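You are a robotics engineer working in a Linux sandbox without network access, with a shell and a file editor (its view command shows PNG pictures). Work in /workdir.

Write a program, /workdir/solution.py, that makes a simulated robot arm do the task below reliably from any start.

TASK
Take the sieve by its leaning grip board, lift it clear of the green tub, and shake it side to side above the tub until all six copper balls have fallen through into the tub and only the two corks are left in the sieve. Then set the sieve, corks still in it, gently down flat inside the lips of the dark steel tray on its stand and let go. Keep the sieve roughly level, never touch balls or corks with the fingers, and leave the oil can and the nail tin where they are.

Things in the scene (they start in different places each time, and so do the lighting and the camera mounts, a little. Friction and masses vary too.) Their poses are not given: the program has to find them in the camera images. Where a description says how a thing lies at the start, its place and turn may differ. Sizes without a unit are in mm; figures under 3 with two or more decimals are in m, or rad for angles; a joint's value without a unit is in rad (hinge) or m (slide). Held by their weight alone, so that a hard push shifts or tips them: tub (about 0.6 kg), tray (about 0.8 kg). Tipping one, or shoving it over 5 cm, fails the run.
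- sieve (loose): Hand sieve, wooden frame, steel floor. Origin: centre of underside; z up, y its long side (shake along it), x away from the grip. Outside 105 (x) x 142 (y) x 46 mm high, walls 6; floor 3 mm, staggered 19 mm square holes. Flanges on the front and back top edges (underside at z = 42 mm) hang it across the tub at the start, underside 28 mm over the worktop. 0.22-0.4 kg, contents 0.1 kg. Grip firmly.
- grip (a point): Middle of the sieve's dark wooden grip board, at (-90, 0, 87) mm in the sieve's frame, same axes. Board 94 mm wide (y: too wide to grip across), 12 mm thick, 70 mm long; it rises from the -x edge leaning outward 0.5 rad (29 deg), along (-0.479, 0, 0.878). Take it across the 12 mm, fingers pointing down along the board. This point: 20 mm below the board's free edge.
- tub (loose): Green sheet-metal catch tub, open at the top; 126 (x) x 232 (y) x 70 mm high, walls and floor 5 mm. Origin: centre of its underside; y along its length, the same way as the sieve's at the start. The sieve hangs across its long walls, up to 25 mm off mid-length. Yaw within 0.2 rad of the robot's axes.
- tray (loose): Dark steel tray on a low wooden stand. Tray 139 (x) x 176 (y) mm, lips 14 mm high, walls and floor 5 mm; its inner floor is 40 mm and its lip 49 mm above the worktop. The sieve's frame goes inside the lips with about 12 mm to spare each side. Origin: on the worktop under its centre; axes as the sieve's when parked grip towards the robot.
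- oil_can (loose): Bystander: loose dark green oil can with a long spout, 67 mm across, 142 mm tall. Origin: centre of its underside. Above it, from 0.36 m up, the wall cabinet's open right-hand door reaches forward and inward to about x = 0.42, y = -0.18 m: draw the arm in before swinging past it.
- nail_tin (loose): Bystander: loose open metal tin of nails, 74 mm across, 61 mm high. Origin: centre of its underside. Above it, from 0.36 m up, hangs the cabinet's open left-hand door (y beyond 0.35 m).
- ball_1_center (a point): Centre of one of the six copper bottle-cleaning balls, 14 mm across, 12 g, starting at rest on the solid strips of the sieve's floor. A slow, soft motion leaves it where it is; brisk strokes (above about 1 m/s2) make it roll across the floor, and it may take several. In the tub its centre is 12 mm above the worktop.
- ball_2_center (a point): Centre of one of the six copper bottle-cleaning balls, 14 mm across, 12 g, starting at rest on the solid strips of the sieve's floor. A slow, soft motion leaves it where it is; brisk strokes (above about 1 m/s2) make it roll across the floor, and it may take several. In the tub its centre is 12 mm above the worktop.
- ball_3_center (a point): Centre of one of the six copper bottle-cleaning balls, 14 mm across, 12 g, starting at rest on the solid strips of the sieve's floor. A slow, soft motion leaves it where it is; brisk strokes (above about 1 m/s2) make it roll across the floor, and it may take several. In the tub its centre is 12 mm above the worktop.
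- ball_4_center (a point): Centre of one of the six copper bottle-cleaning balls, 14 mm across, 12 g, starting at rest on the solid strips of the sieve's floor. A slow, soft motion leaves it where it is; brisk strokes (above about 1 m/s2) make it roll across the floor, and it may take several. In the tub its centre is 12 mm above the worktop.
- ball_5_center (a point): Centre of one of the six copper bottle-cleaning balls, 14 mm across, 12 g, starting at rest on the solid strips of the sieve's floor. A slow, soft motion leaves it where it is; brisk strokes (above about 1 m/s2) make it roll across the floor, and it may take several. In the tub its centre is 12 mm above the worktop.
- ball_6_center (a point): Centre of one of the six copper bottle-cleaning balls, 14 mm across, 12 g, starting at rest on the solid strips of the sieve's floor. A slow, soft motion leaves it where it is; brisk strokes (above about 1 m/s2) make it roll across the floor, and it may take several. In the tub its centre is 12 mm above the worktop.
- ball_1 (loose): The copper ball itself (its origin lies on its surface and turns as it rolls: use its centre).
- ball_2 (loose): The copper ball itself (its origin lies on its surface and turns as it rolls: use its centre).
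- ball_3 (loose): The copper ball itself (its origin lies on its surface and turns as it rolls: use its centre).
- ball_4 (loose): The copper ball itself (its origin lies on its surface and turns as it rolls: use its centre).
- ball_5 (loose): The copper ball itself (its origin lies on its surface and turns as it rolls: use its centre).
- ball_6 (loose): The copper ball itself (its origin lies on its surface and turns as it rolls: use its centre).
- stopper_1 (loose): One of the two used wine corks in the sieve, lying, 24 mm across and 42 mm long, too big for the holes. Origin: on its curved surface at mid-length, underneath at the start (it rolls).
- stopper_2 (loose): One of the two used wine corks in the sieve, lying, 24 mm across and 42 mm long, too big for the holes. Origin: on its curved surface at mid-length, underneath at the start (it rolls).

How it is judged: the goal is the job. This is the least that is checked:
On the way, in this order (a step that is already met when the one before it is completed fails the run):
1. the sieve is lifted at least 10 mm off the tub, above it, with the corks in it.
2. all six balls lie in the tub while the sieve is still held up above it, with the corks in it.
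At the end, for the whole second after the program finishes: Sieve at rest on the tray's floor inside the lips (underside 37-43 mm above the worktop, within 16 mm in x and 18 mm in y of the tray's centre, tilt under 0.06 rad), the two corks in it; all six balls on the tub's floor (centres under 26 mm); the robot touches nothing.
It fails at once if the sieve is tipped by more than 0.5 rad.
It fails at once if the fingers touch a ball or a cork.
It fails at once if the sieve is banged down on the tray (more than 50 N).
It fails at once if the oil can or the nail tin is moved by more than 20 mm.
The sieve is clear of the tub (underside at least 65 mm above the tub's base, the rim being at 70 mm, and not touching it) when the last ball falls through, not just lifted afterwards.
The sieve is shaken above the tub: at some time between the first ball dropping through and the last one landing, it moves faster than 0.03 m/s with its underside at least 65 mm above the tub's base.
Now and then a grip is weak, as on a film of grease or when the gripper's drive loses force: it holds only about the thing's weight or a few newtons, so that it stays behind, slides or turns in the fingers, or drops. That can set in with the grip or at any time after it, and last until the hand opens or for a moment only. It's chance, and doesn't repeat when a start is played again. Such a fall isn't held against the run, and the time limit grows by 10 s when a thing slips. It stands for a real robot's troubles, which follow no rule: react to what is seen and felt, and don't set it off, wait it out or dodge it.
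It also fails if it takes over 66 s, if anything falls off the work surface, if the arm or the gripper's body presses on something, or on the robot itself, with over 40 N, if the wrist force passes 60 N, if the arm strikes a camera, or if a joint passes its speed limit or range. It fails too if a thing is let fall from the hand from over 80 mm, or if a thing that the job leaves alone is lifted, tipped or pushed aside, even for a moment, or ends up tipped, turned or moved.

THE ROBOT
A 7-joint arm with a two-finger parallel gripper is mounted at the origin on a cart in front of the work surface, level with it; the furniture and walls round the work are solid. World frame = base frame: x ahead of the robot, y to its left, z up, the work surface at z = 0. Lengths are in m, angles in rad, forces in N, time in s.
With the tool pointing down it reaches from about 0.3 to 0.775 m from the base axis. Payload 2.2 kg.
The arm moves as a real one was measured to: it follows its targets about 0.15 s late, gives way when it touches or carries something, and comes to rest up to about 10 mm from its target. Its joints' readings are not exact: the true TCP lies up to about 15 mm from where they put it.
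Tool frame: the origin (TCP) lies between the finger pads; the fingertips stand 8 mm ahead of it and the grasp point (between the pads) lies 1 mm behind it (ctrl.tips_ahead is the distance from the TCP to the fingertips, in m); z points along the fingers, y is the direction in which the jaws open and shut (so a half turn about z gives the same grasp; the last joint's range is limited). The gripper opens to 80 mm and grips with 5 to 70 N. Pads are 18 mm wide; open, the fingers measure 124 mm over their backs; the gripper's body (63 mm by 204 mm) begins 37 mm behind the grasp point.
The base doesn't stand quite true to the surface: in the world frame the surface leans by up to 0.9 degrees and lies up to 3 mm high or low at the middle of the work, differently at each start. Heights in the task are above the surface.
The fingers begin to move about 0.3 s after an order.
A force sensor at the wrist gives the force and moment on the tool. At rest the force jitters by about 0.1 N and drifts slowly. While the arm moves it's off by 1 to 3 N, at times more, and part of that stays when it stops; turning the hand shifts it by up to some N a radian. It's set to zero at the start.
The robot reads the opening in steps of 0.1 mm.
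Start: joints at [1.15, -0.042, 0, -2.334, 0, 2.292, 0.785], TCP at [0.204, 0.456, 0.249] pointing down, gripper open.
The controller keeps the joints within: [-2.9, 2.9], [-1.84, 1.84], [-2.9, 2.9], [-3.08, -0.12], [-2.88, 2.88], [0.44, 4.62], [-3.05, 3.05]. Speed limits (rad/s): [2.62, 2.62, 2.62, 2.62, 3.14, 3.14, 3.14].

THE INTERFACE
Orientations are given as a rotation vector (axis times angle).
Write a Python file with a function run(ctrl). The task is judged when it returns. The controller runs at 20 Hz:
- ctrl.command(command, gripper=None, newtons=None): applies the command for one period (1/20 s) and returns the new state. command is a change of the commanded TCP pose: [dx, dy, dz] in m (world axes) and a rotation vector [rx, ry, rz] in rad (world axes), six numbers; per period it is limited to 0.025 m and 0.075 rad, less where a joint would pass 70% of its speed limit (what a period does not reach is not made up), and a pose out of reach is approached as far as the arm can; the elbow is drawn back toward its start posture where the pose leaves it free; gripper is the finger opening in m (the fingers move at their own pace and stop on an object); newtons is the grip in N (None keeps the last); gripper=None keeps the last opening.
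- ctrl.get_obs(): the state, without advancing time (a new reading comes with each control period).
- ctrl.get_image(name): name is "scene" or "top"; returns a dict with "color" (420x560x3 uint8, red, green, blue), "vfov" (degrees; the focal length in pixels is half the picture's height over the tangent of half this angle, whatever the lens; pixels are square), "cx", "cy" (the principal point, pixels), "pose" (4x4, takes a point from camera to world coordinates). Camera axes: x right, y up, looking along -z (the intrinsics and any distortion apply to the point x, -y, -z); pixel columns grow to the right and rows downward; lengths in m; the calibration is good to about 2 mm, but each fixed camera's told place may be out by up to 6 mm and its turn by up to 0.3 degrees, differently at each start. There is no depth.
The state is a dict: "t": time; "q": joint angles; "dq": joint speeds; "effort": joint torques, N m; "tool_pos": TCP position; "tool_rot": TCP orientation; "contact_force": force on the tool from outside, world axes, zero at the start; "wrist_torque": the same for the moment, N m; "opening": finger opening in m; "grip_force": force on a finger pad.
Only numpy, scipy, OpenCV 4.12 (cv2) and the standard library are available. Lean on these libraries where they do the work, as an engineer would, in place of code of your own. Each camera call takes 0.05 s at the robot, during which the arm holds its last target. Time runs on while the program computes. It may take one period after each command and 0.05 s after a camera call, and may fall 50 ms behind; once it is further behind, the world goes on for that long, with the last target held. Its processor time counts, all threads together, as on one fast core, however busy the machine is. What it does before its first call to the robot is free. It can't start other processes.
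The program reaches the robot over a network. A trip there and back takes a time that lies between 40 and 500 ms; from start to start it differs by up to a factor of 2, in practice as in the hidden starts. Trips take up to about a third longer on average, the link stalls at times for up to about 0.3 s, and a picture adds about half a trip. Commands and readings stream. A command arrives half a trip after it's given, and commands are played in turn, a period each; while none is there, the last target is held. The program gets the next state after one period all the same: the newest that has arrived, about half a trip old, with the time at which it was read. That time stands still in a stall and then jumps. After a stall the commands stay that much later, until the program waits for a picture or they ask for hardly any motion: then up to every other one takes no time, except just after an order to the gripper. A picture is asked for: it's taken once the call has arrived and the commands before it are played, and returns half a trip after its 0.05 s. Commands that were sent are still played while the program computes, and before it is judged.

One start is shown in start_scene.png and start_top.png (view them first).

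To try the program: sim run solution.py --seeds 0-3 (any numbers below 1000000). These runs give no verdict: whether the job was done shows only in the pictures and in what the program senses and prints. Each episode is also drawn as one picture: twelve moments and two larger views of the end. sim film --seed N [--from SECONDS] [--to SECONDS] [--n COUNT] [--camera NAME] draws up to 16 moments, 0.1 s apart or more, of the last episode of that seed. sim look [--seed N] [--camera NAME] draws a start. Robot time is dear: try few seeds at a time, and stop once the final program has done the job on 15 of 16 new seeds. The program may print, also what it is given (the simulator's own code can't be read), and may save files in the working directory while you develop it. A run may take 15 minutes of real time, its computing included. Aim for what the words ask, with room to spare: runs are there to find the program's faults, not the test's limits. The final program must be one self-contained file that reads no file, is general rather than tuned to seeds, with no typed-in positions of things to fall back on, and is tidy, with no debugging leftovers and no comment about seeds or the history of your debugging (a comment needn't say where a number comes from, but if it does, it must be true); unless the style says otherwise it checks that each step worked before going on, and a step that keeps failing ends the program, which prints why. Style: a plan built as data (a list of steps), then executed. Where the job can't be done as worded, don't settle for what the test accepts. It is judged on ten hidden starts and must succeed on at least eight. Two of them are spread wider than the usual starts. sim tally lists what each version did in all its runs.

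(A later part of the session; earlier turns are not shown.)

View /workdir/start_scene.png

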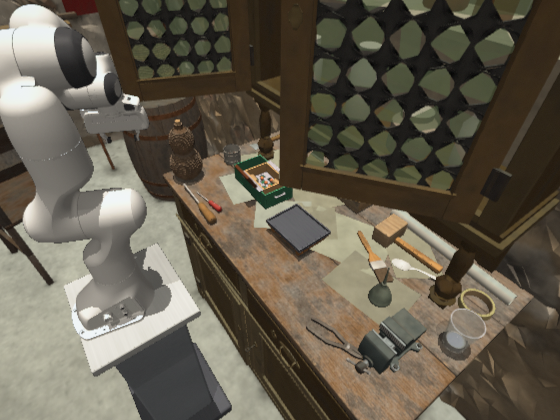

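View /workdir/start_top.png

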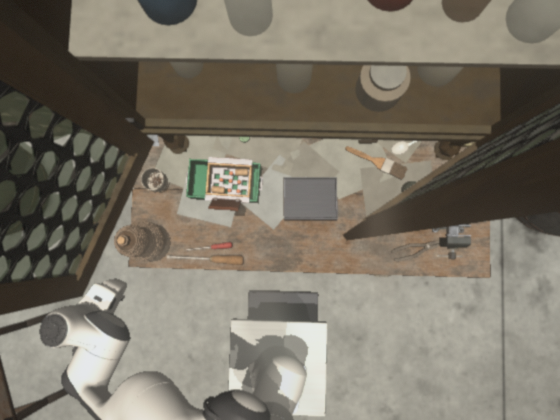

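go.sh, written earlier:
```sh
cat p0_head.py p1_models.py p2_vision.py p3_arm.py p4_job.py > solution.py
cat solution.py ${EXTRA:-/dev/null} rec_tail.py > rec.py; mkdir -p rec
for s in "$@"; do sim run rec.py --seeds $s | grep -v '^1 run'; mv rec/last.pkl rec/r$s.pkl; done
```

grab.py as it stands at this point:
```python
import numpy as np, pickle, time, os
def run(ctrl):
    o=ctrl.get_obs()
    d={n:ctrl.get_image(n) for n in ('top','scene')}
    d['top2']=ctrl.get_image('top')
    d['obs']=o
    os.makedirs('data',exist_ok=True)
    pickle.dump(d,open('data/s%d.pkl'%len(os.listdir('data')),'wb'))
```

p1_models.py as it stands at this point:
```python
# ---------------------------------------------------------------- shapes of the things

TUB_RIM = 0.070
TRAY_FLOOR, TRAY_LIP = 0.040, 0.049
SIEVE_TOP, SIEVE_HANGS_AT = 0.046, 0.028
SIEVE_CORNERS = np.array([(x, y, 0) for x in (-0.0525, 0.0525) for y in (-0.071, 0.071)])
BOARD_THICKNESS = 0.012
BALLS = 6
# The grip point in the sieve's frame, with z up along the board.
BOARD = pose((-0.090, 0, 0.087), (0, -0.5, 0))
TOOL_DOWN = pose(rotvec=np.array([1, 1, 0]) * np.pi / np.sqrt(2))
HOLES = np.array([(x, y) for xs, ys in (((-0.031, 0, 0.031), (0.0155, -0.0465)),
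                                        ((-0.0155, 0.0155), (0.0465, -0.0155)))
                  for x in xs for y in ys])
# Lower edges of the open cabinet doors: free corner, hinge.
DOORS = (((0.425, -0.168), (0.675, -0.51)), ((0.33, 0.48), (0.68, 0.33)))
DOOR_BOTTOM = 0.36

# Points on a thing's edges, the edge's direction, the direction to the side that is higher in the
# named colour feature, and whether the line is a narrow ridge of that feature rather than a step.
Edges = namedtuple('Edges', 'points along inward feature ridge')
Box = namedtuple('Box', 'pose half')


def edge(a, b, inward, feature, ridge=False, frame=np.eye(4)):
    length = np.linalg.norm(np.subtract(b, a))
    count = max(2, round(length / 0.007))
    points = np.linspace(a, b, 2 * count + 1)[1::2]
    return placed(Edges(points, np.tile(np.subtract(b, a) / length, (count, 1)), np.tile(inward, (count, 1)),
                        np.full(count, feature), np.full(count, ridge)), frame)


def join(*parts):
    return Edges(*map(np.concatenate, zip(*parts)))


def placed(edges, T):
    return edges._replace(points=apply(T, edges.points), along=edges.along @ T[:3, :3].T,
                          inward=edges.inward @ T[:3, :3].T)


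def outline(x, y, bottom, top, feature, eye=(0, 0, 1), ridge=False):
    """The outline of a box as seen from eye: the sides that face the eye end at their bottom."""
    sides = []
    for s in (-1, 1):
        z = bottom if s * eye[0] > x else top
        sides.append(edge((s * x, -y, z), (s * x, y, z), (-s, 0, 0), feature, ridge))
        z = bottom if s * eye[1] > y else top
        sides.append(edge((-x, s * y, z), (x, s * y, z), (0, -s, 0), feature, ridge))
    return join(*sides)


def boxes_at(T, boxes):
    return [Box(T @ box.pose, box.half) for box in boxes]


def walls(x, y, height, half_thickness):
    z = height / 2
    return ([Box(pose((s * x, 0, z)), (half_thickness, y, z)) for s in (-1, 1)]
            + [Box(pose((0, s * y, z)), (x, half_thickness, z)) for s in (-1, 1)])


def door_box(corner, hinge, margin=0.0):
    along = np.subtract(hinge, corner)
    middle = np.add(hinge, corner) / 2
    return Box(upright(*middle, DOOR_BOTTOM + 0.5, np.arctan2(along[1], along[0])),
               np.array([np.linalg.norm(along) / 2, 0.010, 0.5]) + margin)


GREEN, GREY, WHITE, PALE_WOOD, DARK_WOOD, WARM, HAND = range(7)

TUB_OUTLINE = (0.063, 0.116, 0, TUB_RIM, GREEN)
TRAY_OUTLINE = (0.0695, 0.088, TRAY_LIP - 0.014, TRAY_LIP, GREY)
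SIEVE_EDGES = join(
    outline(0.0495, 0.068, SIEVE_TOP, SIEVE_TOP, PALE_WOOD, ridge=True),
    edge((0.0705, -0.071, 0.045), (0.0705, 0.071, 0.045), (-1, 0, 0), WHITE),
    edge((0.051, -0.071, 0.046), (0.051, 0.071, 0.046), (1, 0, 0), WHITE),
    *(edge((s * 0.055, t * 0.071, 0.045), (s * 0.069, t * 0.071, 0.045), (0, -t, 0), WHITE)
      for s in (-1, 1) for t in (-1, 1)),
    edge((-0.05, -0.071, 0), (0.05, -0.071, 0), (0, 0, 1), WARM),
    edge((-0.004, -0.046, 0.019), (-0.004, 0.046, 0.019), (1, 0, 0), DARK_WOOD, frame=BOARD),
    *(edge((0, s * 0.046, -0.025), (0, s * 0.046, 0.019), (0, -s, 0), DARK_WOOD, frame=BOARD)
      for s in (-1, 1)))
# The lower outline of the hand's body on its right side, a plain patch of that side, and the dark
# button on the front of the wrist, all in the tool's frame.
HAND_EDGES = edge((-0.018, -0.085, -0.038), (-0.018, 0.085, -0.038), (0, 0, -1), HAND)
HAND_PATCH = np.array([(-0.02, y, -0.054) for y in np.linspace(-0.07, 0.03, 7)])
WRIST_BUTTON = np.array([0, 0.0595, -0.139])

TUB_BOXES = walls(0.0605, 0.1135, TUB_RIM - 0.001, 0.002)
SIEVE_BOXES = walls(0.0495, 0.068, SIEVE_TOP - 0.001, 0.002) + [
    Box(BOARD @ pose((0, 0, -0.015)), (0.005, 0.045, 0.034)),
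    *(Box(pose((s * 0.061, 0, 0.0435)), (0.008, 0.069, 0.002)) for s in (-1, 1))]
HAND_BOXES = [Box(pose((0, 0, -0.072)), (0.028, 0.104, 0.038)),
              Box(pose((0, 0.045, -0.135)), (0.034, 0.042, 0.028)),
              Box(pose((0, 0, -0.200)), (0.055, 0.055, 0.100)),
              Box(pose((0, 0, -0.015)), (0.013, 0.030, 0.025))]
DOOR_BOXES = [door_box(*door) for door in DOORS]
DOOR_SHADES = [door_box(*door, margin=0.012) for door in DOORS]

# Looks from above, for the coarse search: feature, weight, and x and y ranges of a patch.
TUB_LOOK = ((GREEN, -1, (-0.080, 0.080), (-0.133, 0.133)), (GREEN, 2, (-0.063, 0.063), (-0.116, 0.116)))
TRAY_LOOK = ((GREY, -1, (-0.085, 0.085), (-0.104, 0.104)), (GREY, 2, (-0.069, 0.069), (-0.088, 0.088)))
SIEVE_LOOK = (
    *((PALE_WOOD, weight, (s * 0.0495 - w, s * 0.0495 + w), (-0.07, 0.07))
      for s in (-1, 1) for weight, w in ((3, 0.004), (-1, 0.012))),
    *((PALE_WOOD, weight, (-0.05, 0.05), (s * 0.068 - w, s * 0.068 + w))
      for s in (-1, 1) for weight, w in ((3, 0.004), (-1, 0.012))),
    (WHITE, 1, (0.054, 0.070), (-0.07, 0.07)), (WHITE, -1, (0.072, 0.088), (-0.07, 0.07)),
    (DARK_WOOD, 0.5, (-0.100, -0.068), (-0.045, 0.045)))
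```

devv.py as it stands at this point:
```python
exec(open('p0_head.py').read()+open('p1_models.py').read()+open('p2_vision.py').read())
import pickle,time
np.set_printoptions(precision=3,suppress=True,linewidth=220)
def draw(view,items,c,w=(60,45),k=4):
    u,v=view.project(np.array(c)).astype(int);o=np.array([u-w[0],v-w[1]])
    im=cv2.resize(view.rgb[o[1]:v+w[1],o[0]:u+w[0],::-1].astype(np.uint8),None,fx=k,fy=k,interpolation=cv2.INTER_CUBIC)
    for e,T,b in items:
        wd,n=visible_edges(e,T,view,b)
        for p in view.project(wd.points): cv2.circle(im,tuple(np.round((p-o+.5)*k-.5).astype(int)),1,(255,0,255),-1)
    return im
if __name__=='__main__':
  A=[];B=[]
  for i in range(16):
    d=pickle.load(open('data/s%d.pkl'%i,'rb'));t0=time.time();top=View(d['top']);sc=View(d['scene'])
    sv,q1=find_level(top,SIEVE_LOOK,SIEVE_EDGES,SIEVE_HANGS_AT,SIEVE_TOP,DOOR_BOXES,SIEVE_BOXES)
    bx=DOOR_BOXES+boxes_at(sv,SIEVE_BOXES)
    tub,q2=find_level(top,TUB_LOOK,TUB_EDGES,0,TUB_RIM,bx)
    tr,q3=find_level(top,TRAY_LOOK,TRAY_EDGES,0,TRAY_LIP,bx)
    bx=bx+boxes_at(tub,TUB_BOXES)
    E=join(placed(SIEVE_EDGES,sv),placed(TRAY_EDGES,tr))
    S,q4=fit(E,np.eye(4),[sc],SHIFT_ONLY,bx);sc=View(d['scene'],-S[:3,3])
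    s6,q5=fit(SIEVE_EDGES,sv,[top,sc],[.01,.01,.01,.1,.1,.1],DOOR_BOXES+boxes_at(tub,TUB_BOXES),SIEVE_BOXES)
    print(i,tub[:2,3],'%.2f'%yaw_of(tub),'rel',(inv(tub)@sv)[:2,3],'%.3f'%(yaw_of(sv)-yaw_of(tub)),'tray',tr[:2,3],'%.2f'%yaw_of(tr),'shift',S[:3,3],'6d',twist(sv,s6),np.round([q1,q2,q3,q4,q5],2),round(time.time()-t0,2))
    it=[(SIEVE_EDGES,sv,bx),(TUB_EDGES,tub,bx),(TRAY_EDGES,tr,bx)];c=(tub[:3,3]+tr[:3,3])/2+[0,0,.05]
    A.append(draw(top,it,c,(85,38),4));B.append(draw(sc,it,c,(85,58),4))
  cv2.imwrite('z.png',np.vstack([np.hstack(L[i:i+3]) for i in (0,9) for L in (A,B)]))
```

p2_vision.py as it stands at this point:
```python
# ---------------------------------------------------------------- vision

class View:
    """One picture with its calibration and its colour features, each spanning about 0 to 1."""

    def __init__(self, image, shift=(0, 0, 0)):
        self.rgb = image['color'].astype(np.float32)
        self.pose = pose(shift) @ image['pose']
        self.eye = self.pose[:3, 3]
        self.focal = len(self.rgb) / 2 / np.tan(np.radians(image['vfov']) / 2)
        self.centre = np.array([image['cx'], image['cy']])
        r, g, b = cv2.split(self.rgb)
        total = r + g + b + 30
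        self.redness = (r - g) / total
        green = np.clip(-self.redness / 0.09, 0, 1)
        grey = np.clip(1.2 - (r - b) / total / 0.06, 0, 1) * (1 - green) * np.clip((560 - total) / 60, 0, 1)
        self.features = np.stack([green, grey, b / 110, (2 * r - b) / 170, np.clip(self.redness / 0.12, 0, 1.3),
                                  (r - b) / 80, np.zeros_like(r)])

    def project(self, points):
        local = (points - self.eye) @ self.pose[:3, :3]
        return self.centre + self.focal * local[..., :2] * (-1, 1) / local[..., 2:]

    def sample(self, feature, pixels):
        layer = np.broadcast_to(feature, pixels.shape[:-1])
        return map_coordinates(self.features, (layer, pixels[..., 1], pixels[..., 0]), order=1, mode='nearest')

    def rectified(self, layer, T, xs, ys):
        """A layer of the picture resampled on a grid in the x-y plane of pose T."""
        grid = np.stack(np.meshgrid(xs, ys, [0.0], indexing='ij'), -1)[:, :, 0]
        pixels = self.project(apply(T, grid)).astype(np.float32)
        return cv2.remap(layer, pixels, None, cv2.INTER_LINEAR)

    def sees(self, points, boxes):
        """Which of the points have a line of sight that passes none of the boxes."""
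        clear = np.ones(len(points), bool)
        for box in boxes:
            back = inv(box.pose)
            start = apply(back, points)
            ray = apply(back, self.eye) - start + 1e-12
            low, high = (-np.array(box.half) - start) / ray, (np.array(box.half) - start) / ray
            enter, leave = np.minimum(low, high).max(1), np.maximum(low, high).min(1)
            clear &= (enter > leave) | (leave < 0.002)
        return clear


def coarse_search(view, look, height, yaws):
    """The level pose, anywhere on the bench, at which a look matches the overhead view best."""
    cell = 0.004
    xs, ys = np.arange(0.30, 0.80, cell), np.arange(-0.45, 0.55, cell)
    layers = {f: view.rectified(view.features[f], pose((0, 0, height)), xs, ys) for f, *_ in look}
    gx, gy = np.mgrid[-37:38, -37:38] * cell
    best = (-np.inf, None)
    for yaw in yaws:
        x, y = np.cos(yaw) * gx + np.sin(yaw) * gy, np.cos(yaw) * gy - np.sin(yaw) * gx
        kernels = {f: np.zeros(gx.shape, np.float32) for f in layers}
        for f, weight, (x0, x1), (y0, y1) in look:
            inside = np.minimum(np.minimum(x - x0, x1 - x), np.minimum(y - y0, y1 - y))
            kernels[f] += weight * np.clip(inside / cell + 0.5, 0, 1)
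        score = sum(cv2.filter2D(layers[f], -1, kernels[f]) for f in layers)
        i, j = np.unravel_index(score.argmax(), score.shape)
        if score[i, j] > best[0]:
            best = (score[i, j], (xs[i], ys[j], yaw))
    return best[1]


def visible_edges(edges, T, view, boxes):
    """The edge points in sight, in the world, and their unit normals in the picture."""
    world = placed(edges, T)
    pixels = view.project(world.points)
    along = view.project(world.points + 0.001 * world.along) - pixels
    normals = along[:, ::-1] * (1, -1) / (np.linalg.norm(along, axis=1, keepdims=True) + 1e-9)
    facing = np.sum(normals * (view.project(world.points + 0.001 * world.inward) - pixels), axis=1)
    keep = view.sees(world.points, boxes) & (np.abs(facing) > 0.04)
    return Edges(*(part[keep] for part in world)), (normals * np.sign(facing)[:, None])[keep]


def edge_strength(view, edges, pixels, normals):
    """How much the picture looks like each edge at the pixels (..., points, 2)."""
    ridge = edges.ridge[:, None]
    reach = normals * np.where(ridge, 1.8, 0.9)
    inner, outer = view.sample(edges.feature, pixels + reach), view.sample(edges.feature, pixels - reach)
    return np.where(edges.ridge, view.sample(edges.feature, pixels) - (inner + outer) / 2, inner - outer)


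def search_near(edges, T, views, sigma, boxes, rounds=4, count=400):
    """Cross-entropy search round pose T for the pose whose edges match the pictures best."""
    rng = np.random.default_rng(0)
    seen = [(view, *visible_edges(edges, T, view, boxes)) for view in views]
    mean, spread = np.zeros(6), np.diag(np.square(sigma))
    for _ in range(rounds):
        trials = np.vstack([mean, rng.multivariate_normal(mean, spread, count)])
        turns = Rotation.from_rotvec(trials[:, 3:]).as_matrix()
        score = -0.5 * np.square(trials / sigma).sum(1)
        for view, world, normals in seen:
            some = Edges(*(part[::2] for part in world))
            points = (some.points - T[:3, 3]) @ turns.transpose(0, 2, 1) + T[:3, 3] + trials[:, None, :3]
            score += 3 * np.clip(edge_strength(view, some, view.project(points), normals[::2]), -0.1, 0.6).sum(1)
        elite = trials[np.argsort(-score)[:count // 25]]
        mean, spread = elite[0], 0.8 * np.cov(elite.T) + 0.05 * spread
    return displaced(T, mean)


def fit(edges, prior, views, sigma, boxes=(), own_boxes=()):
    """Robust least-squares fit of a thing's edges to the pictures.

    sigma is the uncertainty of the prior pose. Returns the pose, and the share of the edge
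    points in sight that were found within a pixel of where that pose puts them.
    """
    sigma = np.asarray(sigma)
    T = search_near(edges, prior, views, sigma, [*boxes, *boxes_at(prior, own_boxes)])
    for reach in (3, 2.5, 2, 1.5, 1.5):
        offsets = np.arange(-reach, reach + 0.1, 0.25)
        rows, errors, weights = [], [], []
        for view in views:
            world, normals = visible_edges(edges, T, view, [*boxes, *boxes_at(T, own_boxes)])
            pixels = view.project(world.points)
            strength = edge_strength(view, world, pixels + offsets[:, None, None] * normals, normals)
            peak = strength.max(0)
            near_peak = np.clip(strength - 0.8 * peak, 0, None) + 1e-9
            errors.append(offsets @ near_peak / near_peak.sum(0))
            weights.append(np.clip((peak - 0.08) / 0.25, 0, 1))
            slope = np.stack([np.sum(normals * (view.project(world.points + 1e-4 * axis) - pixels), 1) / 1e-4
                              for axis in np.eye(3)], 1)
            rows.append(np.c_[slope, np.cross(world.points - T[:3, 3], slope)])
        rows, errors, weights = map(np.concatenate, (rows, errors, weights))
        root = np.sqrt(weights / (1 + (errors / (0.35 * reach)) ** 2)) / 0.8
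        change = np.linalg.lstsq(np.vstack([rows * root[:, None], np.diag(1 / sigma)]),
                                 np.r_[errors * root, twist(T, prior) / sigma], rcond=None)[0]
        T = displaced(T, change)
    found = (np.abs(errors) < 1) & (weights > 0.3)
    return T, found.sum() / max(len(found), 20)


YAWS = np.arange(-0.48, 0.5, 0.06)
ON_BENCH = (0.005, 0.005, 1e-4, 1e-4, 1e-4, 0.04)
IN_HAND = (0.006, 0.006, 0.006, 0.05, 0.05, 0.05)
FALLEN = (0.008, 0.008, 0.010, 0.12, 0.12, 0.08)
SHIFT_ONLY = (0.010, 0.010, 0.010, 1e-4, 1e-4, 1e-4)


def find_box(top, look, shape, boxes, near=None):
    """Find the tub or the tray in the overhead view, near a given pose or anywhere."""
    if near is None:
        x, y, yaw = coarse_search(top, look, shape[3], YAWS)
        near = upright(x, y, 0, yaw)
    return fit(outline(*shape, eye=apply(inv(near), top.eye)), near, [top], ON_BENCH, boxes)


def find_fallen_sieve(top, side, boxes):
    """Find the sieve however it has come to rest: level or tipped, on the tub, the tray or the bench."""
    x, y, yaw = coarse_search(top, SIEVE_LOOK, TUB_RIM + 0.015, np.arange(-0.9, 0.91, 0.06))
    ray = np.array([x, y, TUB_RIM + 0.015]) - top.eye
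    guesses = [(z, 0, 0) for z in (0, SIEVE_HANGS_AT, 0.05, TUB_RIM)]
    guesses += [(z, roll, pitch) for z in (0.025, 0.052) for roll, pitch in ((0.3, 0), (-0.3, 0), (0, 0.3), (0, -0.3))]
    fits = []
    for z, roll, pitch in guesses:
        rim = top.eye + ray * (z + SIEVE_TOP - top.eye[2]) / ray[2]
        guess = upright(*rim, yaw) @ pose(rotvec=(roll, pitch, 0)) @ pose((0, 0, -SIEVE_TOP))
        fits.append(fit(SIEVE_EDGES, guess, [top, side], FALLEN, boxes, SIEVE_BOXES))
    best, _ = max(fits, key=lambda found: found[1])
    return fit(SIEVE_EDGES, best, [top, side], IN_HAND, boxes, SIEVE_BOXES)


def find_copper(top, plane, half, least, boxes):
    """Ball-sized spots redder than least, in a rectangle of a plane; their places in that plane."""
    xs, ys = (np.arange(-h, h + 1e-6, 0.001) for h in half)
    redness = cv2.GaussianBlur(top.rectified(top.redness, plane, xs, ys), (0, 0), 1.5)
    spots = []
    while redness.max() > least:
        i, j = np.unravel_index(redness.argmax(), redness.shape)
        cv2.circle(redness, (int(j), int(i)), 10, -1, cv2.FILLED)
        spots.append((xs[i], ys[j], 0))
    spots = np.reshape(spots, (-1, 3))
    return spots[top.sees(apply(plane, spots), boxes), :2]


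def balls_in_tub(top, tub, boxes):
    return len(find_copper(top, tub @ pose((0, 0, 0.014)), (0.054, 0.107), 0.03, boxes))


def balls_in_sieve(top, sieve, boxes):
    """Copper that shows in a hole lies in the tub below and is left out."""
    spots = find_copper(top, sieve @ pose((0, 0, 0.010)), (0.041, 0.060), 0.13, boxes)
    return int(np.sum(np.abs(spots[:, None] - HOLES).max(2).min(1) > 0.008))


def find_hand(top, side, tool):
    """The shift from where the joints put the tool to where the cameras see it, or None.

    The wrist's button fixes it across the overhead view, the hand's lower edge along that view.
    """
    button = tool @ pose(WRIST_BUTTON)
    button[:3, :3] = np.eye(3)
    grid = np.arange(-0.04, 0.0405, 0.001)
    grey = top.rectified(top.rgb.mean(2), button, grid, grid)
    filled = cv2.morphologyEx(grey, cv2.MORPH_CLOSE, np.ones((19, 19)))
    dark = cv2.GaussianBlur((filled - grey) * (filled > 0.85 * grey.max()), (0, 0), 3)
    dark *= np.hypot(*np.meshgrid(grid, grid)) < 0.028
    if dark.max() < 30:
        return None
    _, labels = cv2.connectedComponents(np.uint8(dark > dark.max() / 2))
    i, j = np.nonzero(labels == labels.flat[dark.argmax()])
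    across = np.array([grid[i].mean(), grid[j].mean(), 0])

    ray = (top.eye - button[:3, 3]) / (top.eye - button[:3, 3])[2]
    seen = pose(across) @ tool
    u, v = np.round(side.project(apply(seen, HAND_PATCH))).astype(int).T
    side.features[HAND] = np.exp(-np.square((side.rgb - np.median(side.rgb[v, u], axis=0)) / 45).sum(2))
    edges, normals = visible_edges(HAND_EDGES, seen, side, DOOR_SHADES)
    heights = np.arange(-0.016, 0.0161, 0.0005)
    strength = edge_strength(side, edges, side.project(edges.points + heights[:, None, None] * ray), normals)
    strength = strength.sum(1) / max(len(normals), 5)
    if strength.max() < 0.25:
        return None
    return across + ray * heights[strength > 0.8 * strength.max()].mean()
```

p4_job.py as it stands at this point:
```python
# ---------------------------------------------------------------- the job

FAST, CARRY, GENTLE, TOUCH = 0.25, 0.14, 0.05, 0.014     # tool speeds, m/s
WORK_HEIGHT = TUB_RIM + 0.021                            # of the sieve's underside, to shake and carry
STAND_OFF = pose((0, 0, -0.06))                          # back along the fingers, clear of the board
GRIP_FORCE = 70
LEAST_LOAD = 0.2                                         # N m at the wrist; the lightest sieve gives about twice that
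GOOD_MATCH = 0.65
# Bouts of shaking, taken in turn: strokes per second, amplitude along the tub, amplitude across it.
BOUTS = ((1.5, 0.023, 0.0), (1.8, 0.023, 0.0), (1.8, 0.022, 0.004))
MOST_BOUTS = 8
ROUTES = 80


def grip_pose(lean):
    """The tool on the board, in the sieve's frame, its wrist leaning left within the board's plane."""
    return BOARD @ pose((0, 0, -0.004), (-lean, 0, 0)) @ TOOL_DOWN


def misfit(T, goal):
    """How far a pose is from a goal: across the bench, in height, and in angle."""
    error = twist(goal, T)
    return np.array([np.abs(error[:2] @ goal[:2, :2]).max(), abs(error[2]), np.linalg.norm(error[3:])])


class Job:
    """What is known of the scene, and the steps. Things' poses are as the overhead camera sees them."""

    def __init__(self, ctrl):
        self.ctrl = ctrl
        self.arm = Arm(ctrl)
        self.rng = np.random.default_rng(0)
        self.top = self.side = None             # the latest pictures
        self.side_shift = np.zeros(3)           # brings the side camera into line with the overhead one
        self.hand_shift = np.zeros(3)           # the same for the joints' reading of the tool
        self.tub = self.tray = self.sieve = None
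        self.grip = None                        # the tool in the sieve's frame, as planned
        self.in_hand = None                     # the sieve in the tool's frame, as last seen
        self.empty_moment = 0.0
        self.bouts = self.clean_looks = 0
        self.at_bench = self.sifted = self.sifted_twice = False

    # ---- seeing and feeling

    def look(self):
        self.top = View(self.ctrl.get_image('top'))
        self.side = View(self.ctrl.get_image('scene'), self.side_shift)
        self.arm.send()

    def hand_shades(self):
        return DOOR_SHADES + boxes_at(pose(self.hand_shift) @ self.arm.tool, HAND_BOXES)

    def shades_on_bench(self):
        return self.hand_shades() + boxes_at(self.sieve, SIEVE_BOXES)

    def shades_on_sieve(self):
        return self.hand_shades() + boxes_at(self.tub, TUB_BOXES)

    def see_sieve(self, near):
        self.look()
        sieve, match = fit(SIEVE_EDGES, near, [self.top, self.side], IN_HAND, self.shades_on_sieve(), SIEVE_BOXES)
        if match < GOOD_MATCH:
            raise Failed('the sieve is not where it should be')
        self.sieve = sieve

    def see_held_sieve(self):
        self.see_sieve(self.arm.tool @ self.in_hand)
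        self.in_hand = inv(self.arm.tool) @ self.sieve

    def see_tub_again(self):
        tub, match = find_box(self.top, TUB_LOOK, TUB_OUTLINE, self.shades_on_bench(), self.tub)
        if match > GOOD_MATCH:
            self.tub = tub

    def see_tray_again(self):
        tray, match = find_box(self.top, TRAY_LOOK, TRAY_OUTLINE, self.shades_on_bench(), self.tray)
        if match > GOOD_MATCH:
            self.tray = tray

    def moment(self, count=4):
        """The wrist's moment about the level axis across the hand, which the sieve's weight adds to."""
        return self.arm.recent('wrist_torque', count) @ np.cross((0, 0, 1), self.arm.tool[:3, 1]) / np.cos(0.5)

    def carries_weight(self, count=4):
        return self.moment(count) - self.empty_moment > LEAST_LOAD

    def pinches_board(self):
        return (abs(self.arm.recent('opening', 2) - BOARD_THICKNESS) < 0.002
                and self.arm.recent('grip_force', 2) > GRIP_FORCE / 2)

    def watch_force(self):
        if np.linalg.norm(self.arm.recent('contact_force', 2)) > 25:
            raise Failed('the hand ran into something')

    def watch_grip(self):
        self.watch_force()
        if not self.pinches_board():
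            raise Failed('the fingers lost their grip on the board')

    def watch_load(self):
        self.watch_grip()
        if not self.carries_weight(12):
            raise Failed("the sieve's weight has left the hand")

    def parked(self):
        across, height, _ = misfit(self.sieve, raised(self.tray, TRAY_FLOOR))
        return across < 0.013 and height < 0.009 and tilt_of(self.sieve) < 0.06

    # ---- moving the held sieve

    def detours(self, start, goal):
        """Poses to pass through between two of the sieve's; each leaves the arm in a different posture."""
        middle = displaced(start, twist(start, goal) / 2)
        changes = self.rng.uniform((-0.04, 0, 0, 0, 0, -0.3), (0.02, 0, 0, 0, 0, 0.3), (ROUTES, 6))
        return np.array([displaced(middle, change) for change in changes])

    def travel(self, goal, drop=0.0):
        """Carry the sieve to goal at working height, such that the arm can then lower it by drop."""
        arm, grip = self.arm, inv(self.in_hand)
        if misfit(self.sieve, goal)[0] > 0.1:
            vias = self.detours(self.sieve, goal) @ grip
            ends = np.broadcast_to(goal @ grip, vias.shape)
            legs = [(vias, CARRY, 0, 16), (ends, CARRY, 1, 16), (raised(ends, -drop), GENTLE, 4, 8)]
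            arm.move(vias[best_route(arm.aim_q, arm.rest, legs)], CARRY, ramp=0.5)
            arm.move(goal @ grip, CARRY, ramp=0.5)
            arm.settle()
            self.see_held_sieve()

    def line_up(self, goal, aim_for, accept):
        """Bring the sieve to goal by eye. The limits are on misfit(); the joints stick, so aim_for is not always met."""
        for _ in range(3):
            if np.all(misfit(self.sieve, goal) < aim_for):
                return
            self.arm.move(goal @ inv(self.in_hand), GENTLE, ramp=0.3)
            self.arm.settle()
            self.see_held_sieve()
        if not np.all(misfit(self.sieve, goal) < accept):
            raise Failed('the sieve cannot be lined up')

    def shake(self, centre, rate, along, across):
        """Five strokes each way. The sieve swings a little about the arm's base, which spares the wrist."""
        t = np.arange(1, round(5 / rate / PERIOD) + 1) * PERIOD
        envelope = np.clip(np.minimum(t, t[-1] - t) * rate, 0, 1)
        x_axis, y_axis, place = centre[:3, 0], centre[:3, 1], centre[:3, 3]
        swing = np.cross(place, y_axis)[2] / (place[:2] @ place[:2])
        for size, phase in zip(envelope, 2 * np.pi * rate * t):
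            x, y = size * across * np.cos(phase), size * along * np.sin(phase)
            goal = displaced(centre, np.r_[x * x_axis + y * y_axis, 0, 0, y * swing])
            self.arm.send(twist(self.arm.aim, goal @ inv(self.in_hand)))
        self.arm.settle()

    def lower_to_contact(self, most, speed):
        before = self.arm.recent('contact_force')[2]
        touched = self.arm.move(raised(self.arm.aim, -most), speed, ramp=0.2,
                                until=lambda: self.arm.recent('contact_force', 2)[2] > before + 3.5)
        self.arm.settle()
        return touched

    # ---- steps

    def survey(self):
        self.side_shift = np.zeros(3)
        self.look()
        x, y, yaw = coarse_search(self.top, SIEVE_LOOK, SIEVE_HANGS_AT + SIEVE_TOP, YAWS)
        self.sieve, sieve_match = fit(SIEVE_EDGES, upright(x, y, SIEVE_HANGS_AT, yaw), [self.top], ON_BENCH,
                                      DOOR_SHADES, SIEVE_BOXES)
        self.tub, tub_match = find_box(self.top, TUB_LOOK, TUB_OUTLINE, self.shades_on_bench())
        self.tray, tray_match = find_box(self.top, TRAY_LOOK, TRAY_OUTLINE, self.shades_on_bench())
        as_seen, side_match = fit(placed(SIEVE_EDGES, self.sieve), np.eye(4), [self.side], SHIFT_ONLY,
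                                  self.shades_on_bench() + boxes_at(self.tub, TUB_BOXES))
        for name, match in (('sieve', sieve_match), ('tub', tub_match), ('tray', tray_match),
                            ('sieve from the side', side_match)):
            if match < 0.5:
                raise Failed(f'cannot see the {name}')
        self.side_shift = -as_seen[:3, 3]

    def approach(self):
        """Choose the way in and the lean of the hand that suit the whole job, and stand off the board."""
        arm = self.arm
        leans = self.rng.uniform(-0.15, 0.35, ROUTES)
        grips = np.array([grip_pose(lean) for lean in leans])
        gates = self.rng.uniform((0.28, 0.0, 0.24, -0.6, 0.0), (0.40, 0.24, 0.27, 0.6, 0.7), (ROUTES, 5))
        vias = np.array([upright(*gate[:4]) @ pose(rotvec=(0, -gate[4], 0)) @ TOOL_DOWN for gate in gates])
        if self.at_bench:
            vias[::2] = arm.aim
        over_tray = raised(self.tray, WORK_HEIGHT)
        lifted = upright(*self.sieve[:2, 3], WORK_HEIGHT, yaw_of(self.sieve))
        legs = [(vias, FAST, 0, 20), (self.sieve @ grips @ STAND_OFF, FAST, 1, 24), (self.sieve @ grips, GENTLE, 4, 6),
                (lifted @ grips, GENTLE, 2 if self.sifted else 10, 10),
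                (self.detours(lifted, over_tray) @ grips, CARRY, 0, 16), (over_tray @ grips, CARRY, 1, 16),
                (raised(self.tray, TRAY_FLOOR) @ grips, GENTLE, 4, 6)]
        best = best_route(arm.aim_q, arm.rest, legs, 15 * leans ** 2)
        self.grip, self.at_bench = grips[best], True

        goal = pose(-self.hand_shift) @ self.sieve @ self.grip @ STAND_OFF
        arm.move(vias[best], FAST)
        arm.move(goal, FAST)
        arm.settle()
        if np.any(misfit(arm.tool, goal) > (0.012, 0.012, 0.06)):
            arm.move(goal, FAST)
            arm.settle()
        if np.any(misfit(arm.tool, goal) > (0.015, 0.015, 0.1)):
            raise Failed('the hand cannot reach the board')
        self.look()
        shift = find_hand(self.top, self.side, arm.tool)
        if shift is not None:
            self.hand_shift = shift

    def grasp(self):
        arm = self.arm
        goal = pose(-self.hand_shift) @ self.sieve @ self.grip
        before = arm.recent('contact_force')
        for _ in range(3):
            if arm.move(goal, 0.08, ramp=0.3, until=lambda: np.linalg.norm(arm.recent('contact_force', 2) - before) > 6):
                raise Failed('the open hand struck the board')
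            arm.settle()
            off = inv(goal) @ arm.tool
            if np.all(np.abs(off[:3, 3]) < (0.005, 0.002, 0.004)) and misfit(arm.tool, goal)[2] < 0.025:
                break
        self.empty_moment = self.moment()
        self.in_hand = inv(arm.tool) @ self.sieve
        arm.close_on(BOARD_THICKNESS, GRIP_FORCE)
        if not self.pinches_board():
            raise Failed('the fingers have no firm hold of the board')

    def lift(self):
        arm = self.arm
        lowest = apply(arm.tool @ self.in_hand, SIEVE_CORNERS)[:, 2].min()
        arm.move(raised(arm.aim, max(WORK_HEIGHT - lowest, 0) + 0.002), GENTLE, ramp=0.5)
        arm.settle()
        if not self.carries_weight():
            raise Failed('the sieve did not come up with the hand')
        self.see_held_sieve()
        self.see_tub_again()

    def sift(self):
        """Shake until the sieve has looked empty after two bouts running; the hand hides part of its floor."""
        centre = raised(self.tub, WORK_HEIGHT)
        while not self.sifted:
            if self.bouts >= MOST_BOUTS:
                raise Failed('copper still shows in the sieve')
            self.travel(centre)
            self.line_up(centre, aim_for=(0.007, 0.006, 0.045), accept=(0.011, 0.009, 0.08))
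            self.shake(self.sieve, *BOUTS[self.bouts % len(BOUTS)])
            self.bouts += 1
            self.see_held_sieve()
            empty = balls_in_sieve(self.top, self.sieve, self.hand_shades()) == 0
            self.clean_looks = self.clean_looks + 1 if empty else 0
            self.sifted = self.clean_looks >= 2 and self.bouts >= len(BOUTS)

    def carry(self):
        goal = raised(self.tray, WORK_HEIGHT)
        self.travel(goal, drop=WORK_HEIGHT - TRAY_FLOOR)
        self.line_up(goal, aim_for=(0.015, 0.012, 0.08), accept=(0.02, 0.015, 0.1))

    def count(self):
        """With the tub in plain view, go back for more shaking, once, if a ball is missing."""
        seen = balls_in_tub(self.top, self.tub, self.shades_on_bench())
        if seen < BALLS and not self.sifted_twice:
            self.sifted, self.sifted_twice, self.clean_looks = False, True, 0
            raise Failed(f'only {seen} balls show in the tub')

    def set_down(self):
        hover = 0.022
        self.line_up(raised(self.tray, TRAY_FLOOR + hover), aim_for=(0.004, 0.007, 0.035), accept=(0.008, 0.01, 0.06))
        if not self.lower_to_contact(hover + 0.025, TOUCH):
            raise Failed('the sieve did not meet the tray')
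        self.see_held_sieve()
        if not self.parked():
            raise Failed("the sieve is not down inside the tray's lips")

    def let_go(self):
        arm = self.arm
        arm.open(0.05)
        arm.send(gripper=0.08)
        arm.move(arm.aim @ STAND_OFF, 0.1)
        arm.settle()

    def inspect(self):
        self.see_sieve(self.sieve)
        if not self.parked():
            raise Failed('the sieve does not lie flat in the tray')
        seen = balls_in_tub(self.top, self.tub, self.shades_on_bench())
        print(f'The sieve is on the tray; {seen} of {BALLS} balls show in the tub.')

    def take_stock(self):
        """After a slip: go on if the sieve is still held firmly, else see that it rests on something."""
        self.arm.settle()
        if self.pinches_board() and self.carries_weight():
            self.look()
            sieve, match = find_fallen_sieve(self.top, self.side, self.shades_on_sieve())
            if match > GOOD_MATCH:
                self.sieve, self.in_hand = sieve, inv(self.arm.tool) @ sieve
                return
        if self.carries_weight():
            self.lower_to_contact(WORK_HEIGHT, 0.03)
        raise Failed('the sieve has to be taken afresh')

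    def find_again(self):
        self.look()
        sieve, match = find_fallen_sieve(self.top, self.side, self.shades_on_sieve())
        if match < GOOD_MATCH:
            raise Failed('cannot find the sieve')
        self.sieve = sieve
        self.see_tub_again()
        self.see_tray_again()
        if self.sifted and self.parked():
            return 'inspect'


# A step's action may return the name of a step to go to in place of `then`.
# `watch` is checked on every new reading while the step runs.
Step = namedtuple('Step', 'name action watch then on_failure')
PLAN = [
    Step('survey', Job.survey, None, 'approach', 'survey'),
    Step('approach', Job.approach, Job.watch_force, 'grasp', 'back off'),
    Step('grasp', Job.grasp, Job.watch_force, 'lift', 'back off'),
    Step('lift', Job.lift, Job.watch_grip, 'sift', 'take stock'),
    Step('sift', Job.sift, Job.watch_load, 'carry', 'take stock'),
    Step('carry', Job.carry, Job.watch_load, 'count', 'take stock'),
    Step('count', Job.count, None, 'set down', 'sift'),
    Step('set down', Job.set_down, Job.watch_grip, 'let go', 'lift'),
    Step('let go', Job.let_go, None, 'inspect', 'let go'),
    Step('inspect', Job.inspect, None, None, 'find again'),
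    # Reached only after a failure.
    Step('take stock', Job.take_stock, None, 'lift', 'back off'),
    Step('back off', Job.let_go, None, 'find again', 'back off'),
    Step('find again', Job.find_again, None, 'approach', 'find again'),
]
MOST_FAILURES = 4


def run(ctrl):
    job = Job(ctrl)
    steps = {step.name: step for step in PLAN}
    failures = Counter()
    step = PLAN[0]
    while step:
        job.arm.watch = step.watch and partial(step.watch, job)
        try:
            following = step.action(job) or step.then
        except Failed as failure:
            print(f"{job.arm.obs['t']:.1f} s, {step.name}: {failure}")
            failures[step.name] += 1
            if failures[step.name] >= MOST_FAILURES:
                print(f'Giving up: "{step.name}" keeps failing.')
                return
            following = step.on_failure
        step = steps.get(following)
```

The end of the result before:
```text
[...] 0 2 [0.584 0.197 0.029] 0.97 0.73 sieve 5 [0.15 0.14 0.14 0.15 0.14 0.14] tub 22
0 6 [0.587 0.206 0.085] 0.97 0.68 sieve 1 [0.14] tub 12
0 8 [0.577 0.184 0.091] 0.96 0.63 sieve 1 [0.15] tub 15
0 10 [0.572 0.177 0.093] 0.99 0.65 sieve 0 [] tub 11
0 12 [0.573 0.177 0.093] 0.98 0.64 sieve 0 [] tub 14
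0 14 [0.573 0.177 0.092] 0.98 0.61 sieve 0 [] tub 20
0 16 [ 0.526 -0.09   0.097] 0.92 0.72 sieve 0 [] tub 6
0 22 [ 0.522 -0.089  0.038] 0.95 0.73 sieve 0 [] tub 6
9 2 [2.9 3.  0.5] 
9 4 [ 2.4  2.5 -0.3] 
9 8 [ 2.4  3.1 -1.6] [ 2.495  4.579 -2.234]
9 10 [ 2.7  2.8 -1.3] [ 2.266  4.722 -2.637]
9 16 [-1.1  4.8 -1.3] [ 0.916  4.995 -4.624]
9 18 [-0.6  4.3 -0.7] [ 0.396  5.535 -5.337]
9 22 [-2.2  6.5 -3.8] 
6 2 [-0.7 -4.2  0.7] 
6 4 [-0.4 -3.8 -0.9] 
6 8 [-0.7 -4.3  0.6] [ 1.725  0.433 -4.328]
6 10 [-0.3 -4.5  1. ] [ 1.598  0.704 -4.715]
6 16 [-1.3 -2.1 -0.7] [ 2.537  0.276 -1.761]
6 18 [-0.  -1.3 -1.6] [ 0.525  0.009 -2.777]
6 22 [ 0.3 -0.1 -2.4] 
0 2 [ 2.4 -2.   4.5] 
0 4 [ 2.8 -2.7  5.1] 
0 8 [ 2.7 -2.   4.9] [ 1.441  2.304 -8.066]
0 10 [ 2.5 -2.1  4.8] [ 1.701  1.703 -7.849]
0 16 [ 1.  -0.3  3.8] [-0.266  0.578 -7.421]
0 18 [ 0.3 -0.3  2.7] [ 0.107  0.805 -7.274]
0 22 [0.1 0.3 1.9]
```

```bash
cd /workdir; sed -i 's/\[0, 0.0595, -0.139\]/[0, 0.0607, -0.139]/' p1_models.py
cat > devb2.py <<'E'
from devv import *
for i in range(16):
    d=pickle.load(open('data/s%d.pkl'%i,'rb'));top=View(d['top'])
    x,y,a=coarse_search(top,SIEVE_LOOK,.074,YAWS);sv,m=fit(SIEVE_EDGES,upright(x,y,.028,a),[top],ON_BENCH,DOOR_SHADES,SIEVE_BOXES)
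    tub,m2=find_box(top,TUB_LOOK,TUB_OUTLINE,DOOR_SHADES+boxes_at(sv,SIEVE_BOXES));tr,m3=find_box(top,TRAY_LOOK,TRAY_OUTLINE,DOOR_SHADES)
    r,g,b=cv2.split(top.rgb);out=[]
    for k in (0,.7):
        top.redness=(r-g-k*np.maximum(g-b,0))/(r+g+b+30);pl=sv@pose((0,0,.01));sp=find_copper(top,pl,(.041,.06),0,[])
        val=[float(top.rectified(top.redness,pl,np.array([x]),np.array([y]))[0,0]) for x,y in sp];out.append(np.round([min(val[:6]),max(val[6:])],3))
    print(i,np.round([m,m2,m3],2),(inv(tub)@sv)[:2,3],*out)
E
OMP_NUM_THREADS=1 python3 devb2.py
```

```text
0 [1.   0.98 1.  ] [0.003 0.015] [0.14  0.062] [0.098 0.017]
1 [0.91 0.97 1.  ] [-0.002  0.012] [0.149 0.07 ] [0.099 0.016]
2 [0.99 0.8  1.  ] [0.    0.002] [0.139 0.065] [0.097 0.014]
3 [0.99 0.89 1.  ] [-0.002 -0.005] [0.138 0.065] [0.094 0.018]
4 [0.99 0.81 1.  ] [0.   0.02] [0.121 0.063] [0.073 0.026]
5 [1.   0.98 0.99] [0.002 0.008] [0.122 0.073] [0.076 0.019]
6 [1.   0.98 1.  ] [-0.002 -0.022] [0.114 0.06 ] [0.071 0.02 ]
7 [0.98 0.89 1.  ] [-0.001 -0.011] [0.133 0.064] [0.087 0.014]
8 [0.96 0.97 0.99] [-0.001 -0.014] [0.132 0.073] [0.086 0.023]
9 [1.   0.95 1.  ] [-0. -0.] [0.126 0.07 ] [0.076 0.018]
10 [0.95 1.   1.  ] [0.003 0.016] [0.141 0.068] [0.098 0.018]
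11 [1.   0.71 1.  ] [ 0.001 -0.006] [0.146 0.065] [0.103 0.017]
12 [1.   0.98 1.  ] [ 0.001 -0.025] [0.135 0.061] [0.091 0.014]
13 [1.   0.88 1.  ] [ 0.002 -0.01 ] [0.136 0.057] [0.094 0.01 ]
14 [0.99 0.81 1.  ] [0.002 0.006] [0.145 0.069] [0.103 0.019]
15 [1.   0.88 1.  ] [0.002 0.013] [0.115 0.059] [0.07  0.011]
```

```bash
cd /workdir; python3 - <<'E'
s=open('p2_vision.py').read()
s=s.replace("        green = np.clip(-self","        self.copper = self.redness - 0.7 * np.maximum(g - b, 0) / total     # red rather than yellow\n        green = np.clip(-self")
s=s.replace('''def find_copper(top, plane, half, least, boxes):
    """Ball-sized spots redder than least, in a rectangle of a plane; their places in that plane."""''','''def find_spots(top, layer, least, plane, half, boxes):
    """Ball-sized spots where a layer exceeds least, within a rectangle of a plane; their places in it."""''')
s=s.replace('''    redness = cv2.GaussianBlur(top.rectified(top.redness, plane, xs, ys), (0, 0), 1.5)
    spots = []
    while redness.max() > least:
        i, j = np.unravel_index(redness.argmax(), redness.shape)
        cv2.circle(redness,''','''    patch = cv2.GaussianBlur(top.rectified(layer, plane, xs, ys), (0, 0), 1.5)
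    spots = []
    while patch.max() > least:
        i, j = np.unravel_index(patch.argmax(), patch.shape)
        cv2.circle(patch,''')
s=s.replace("find_copper(top, tub @ pose((0, 0, 0.014)), (0.054, 0.107), 0.03, boxes)","find_spots(top, top.redness, 0.03, tub @ pose((0, 0, 0.014)), (0.054, 0.107), boxes)")
s=s.replace("find_copper(top, sieve @ pose((0, 0, 0.010)), (0.041, 0.060), 0.13, boxes)","find_spots(top, top.copper, 0.045, sieve @ pose((0, 0, 0.010)), (0.041, 0.060), boxes)")
open('p2_vision.py','w').write(s)
s=open('p1_models.py').read()
s=s.replace("HAND_BOXES =","SIEVE_BULK = [Box(pose((0, 0, 0.023)), (0.077, 0.078, 0.026))]\nHAND_BOXES =")
open('p1_models.py','w').write(s)
s=open('p4_job.py').read()
s=s.replace("boxes_at(self.sieve, SIEVE_BOXES)","boxes_at(self.sieve, SIEVE_BULK)")
s=s.replace("self.shades_on_bench() + boxes_at(self.tub, TUB_BOXES))","self.shades_on_sieve() + boxes_at(self.sieve, SIEVE_BOXES))")
open('p4_job.py','w').write(s)
E
EXTRA=trace.py bash go.sh 0 6 4 11
```

```text
seed 0: ran (51.5 s, 1.27 s of it while the program computed)
  peaks (forces smoothed over 0.04 s; joint_speed as a share of its limit): {'wrist_N': 9.51, 'joint_speed': 0.41}
  printed:
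       lean 0.04 hand [-0.283  2.824 -6.75 ] q [ 0.494  0.121 -0.06  -2.463 -1.06   2.771  0.826]
    8.8 s, grasp: the fingers have no firm hold of the board
       find again t=11.4 [ 0.007  0.014  0.028  0.011  0.006 -0.011] load 0.02 balls 6 tcp on board [-0.444  9.248 51.848]
       lean -0.00 hand [-0.26   2.702 -6.5  ] q [ 0.55   0.098 -0.155 -2.48  -1.07   2.834  0.81 ]
       off [-0.867  0.297 -0.331] F [-1.259  0.167  0.372]
       lift t=21.6 [ 0.009  0.022  0.082  0.044  0.011 -0.001] load 0.48 balls 1 tcp on board [-0.364 -0.651 -2.768]
       sift t=35.0 3 3 [-0.006 -0.005  0.091 -0.011  0.019 -0.003]
       set down t=47.5 [ 0.004  0.003  0.039  0.019 -0.047  0.006] load -0.46 balls 0 tcp on board [ 0.522  0.608 -6.069]
    The sieve is on the tray; 6 of 6 balls show in the tub.
       inspect t=50.1 [ 0.004  0.003  0.037  0.017 -0.007  0.01 ] load 0.07 balls 0 tcp on board [-4.534  2.411 48.395]
seed 0 drawn, picture: /workdir/pics/film_22_0.png
seed 6: ran (38.59 s, 0.39 s of it while the program computed)
  peaks (forces smoothed over 0.04 s; joint_speed as a share of its limit): {'wrist_N': 4.83, 'joint_speed': 0.37}
  printed:
       lean 0.19 hand [-4.811  0.214 -5.25 ] q [ 0.162 -0.049 -0.046 -2.678 -1.366  2.852  0.724]
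       off [-0.237  0.722 -0.769] F [ 0.009  0.166 -0.27 ]
       lift t=11.6 [ 0.003 -0.019  0.084  0.025  0.005 -0.008] load 0.44 balls 1 tcp on board [-0.661  0.551 -2.58 ]
       sift t=24.2 3 3 [-0.003 -0.002  0.091 -0.003  0.003  0.004]
       set down t=34.6 [-0.002  0.001  0.039  0.002 -0.     0.001] load -0.21 balls 0 tcp on board [-3.645 -0.766 -2.591]
    The sieve is on the tray; 6 of 6 balls show in the tub.
       inspect t=37.2 [-0.001  0.001  0.04   0.005 -0.003 -0.   ] load 0.01 balls 0 tcp on board [-3.669  7.079 45.298]
seed 6 drawn, picture: /workdir/pics/film_23_6.png
seed 4: ran (42.29 s, 0.42 s of it while the program computed)
  peaks (forces smoothed over 0.04 s; joint_speed as a share of its limit): {'wrist_N': 10.24, 'joint_speed': 0.34}
  printed:
       lean -0.03 hand [-8.176  0.713 -0.75 ] q [ 0.629  0.17  -0.041 -2.397 -1.023  2.77   0.904]
       off [-1.04   0.406 -2.497] F [-0.605 -0.463  0.582]
       lift t=11.0 [ 0.006  0.024  0.08   0.021 -0.    -0.014] load 0.49 balls 1 tcp on board [ 3.129 -0.109 -1.774]
       sift t=23.5 3 3 [-0.006 -0.006  0.091 -0.01   0.018 -0.002]
       set down t=37.7 [ 0.009  0.005  0.043  0.022 -0.04   0.019] load -0.36 balls 0 tcp on board [ 2.98   0.651 -6.352]
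    The sieve is on the tray; 6 of 6 balls show in the tub.
       inspect t=41.0 [ 0.01   0.004  0.041  0.004 -0.021  0.012] load 0.04 balls 0 tcp on board [-0.081 -0.883 49.195]
seed 4 drawn, picture: /workdir/pics/film_24_4.png
seed 11: ran (38.02 s, 0.39 s of it while the program computed)
  peaks (forces smoothed over 0.04 s; joint_speed as a share of its limit): {'wrist_N': 5.54, 'joint_speed': 0.38}
  printed:
       lean -0.00 hand [-12.251  -0.64    3.25 ] q [ 0.44   0.028 -0.126 -2.59  -1.219  2.88   0.872]
       off [ 0.306  0.776 -0.664] F [ 0.042 -0.166 -0.127]
       lift t=10.8 [ 0.002  0.001  0.08   0.028  0.02  -0.016] load 0.51 balls 2 tcp on board [ 2.143 -0.294 -3.286]
       sift t=24.3 3 3 [ 0.    -0.001  0.091 -0.006  0.001  0.005]
       set down t=33.6 [-0.003  0.002  0.043 -0.005 -0.013  0.003] load -0.20 balls 0 tcp on board [-2.752 -1.98  -7.617]
    The sieve is on the tray; 6 of 6 balls show in the tub.
       inspect t=36.7 [-0.003  0.001  0.042 -0.012 -0.004 -0.006] load 0.03 balls 0 tcp on board [-4.804 -1.549 44.862]
seed 11 drawn, picture: /workdir/pics/film_25_11.png
```

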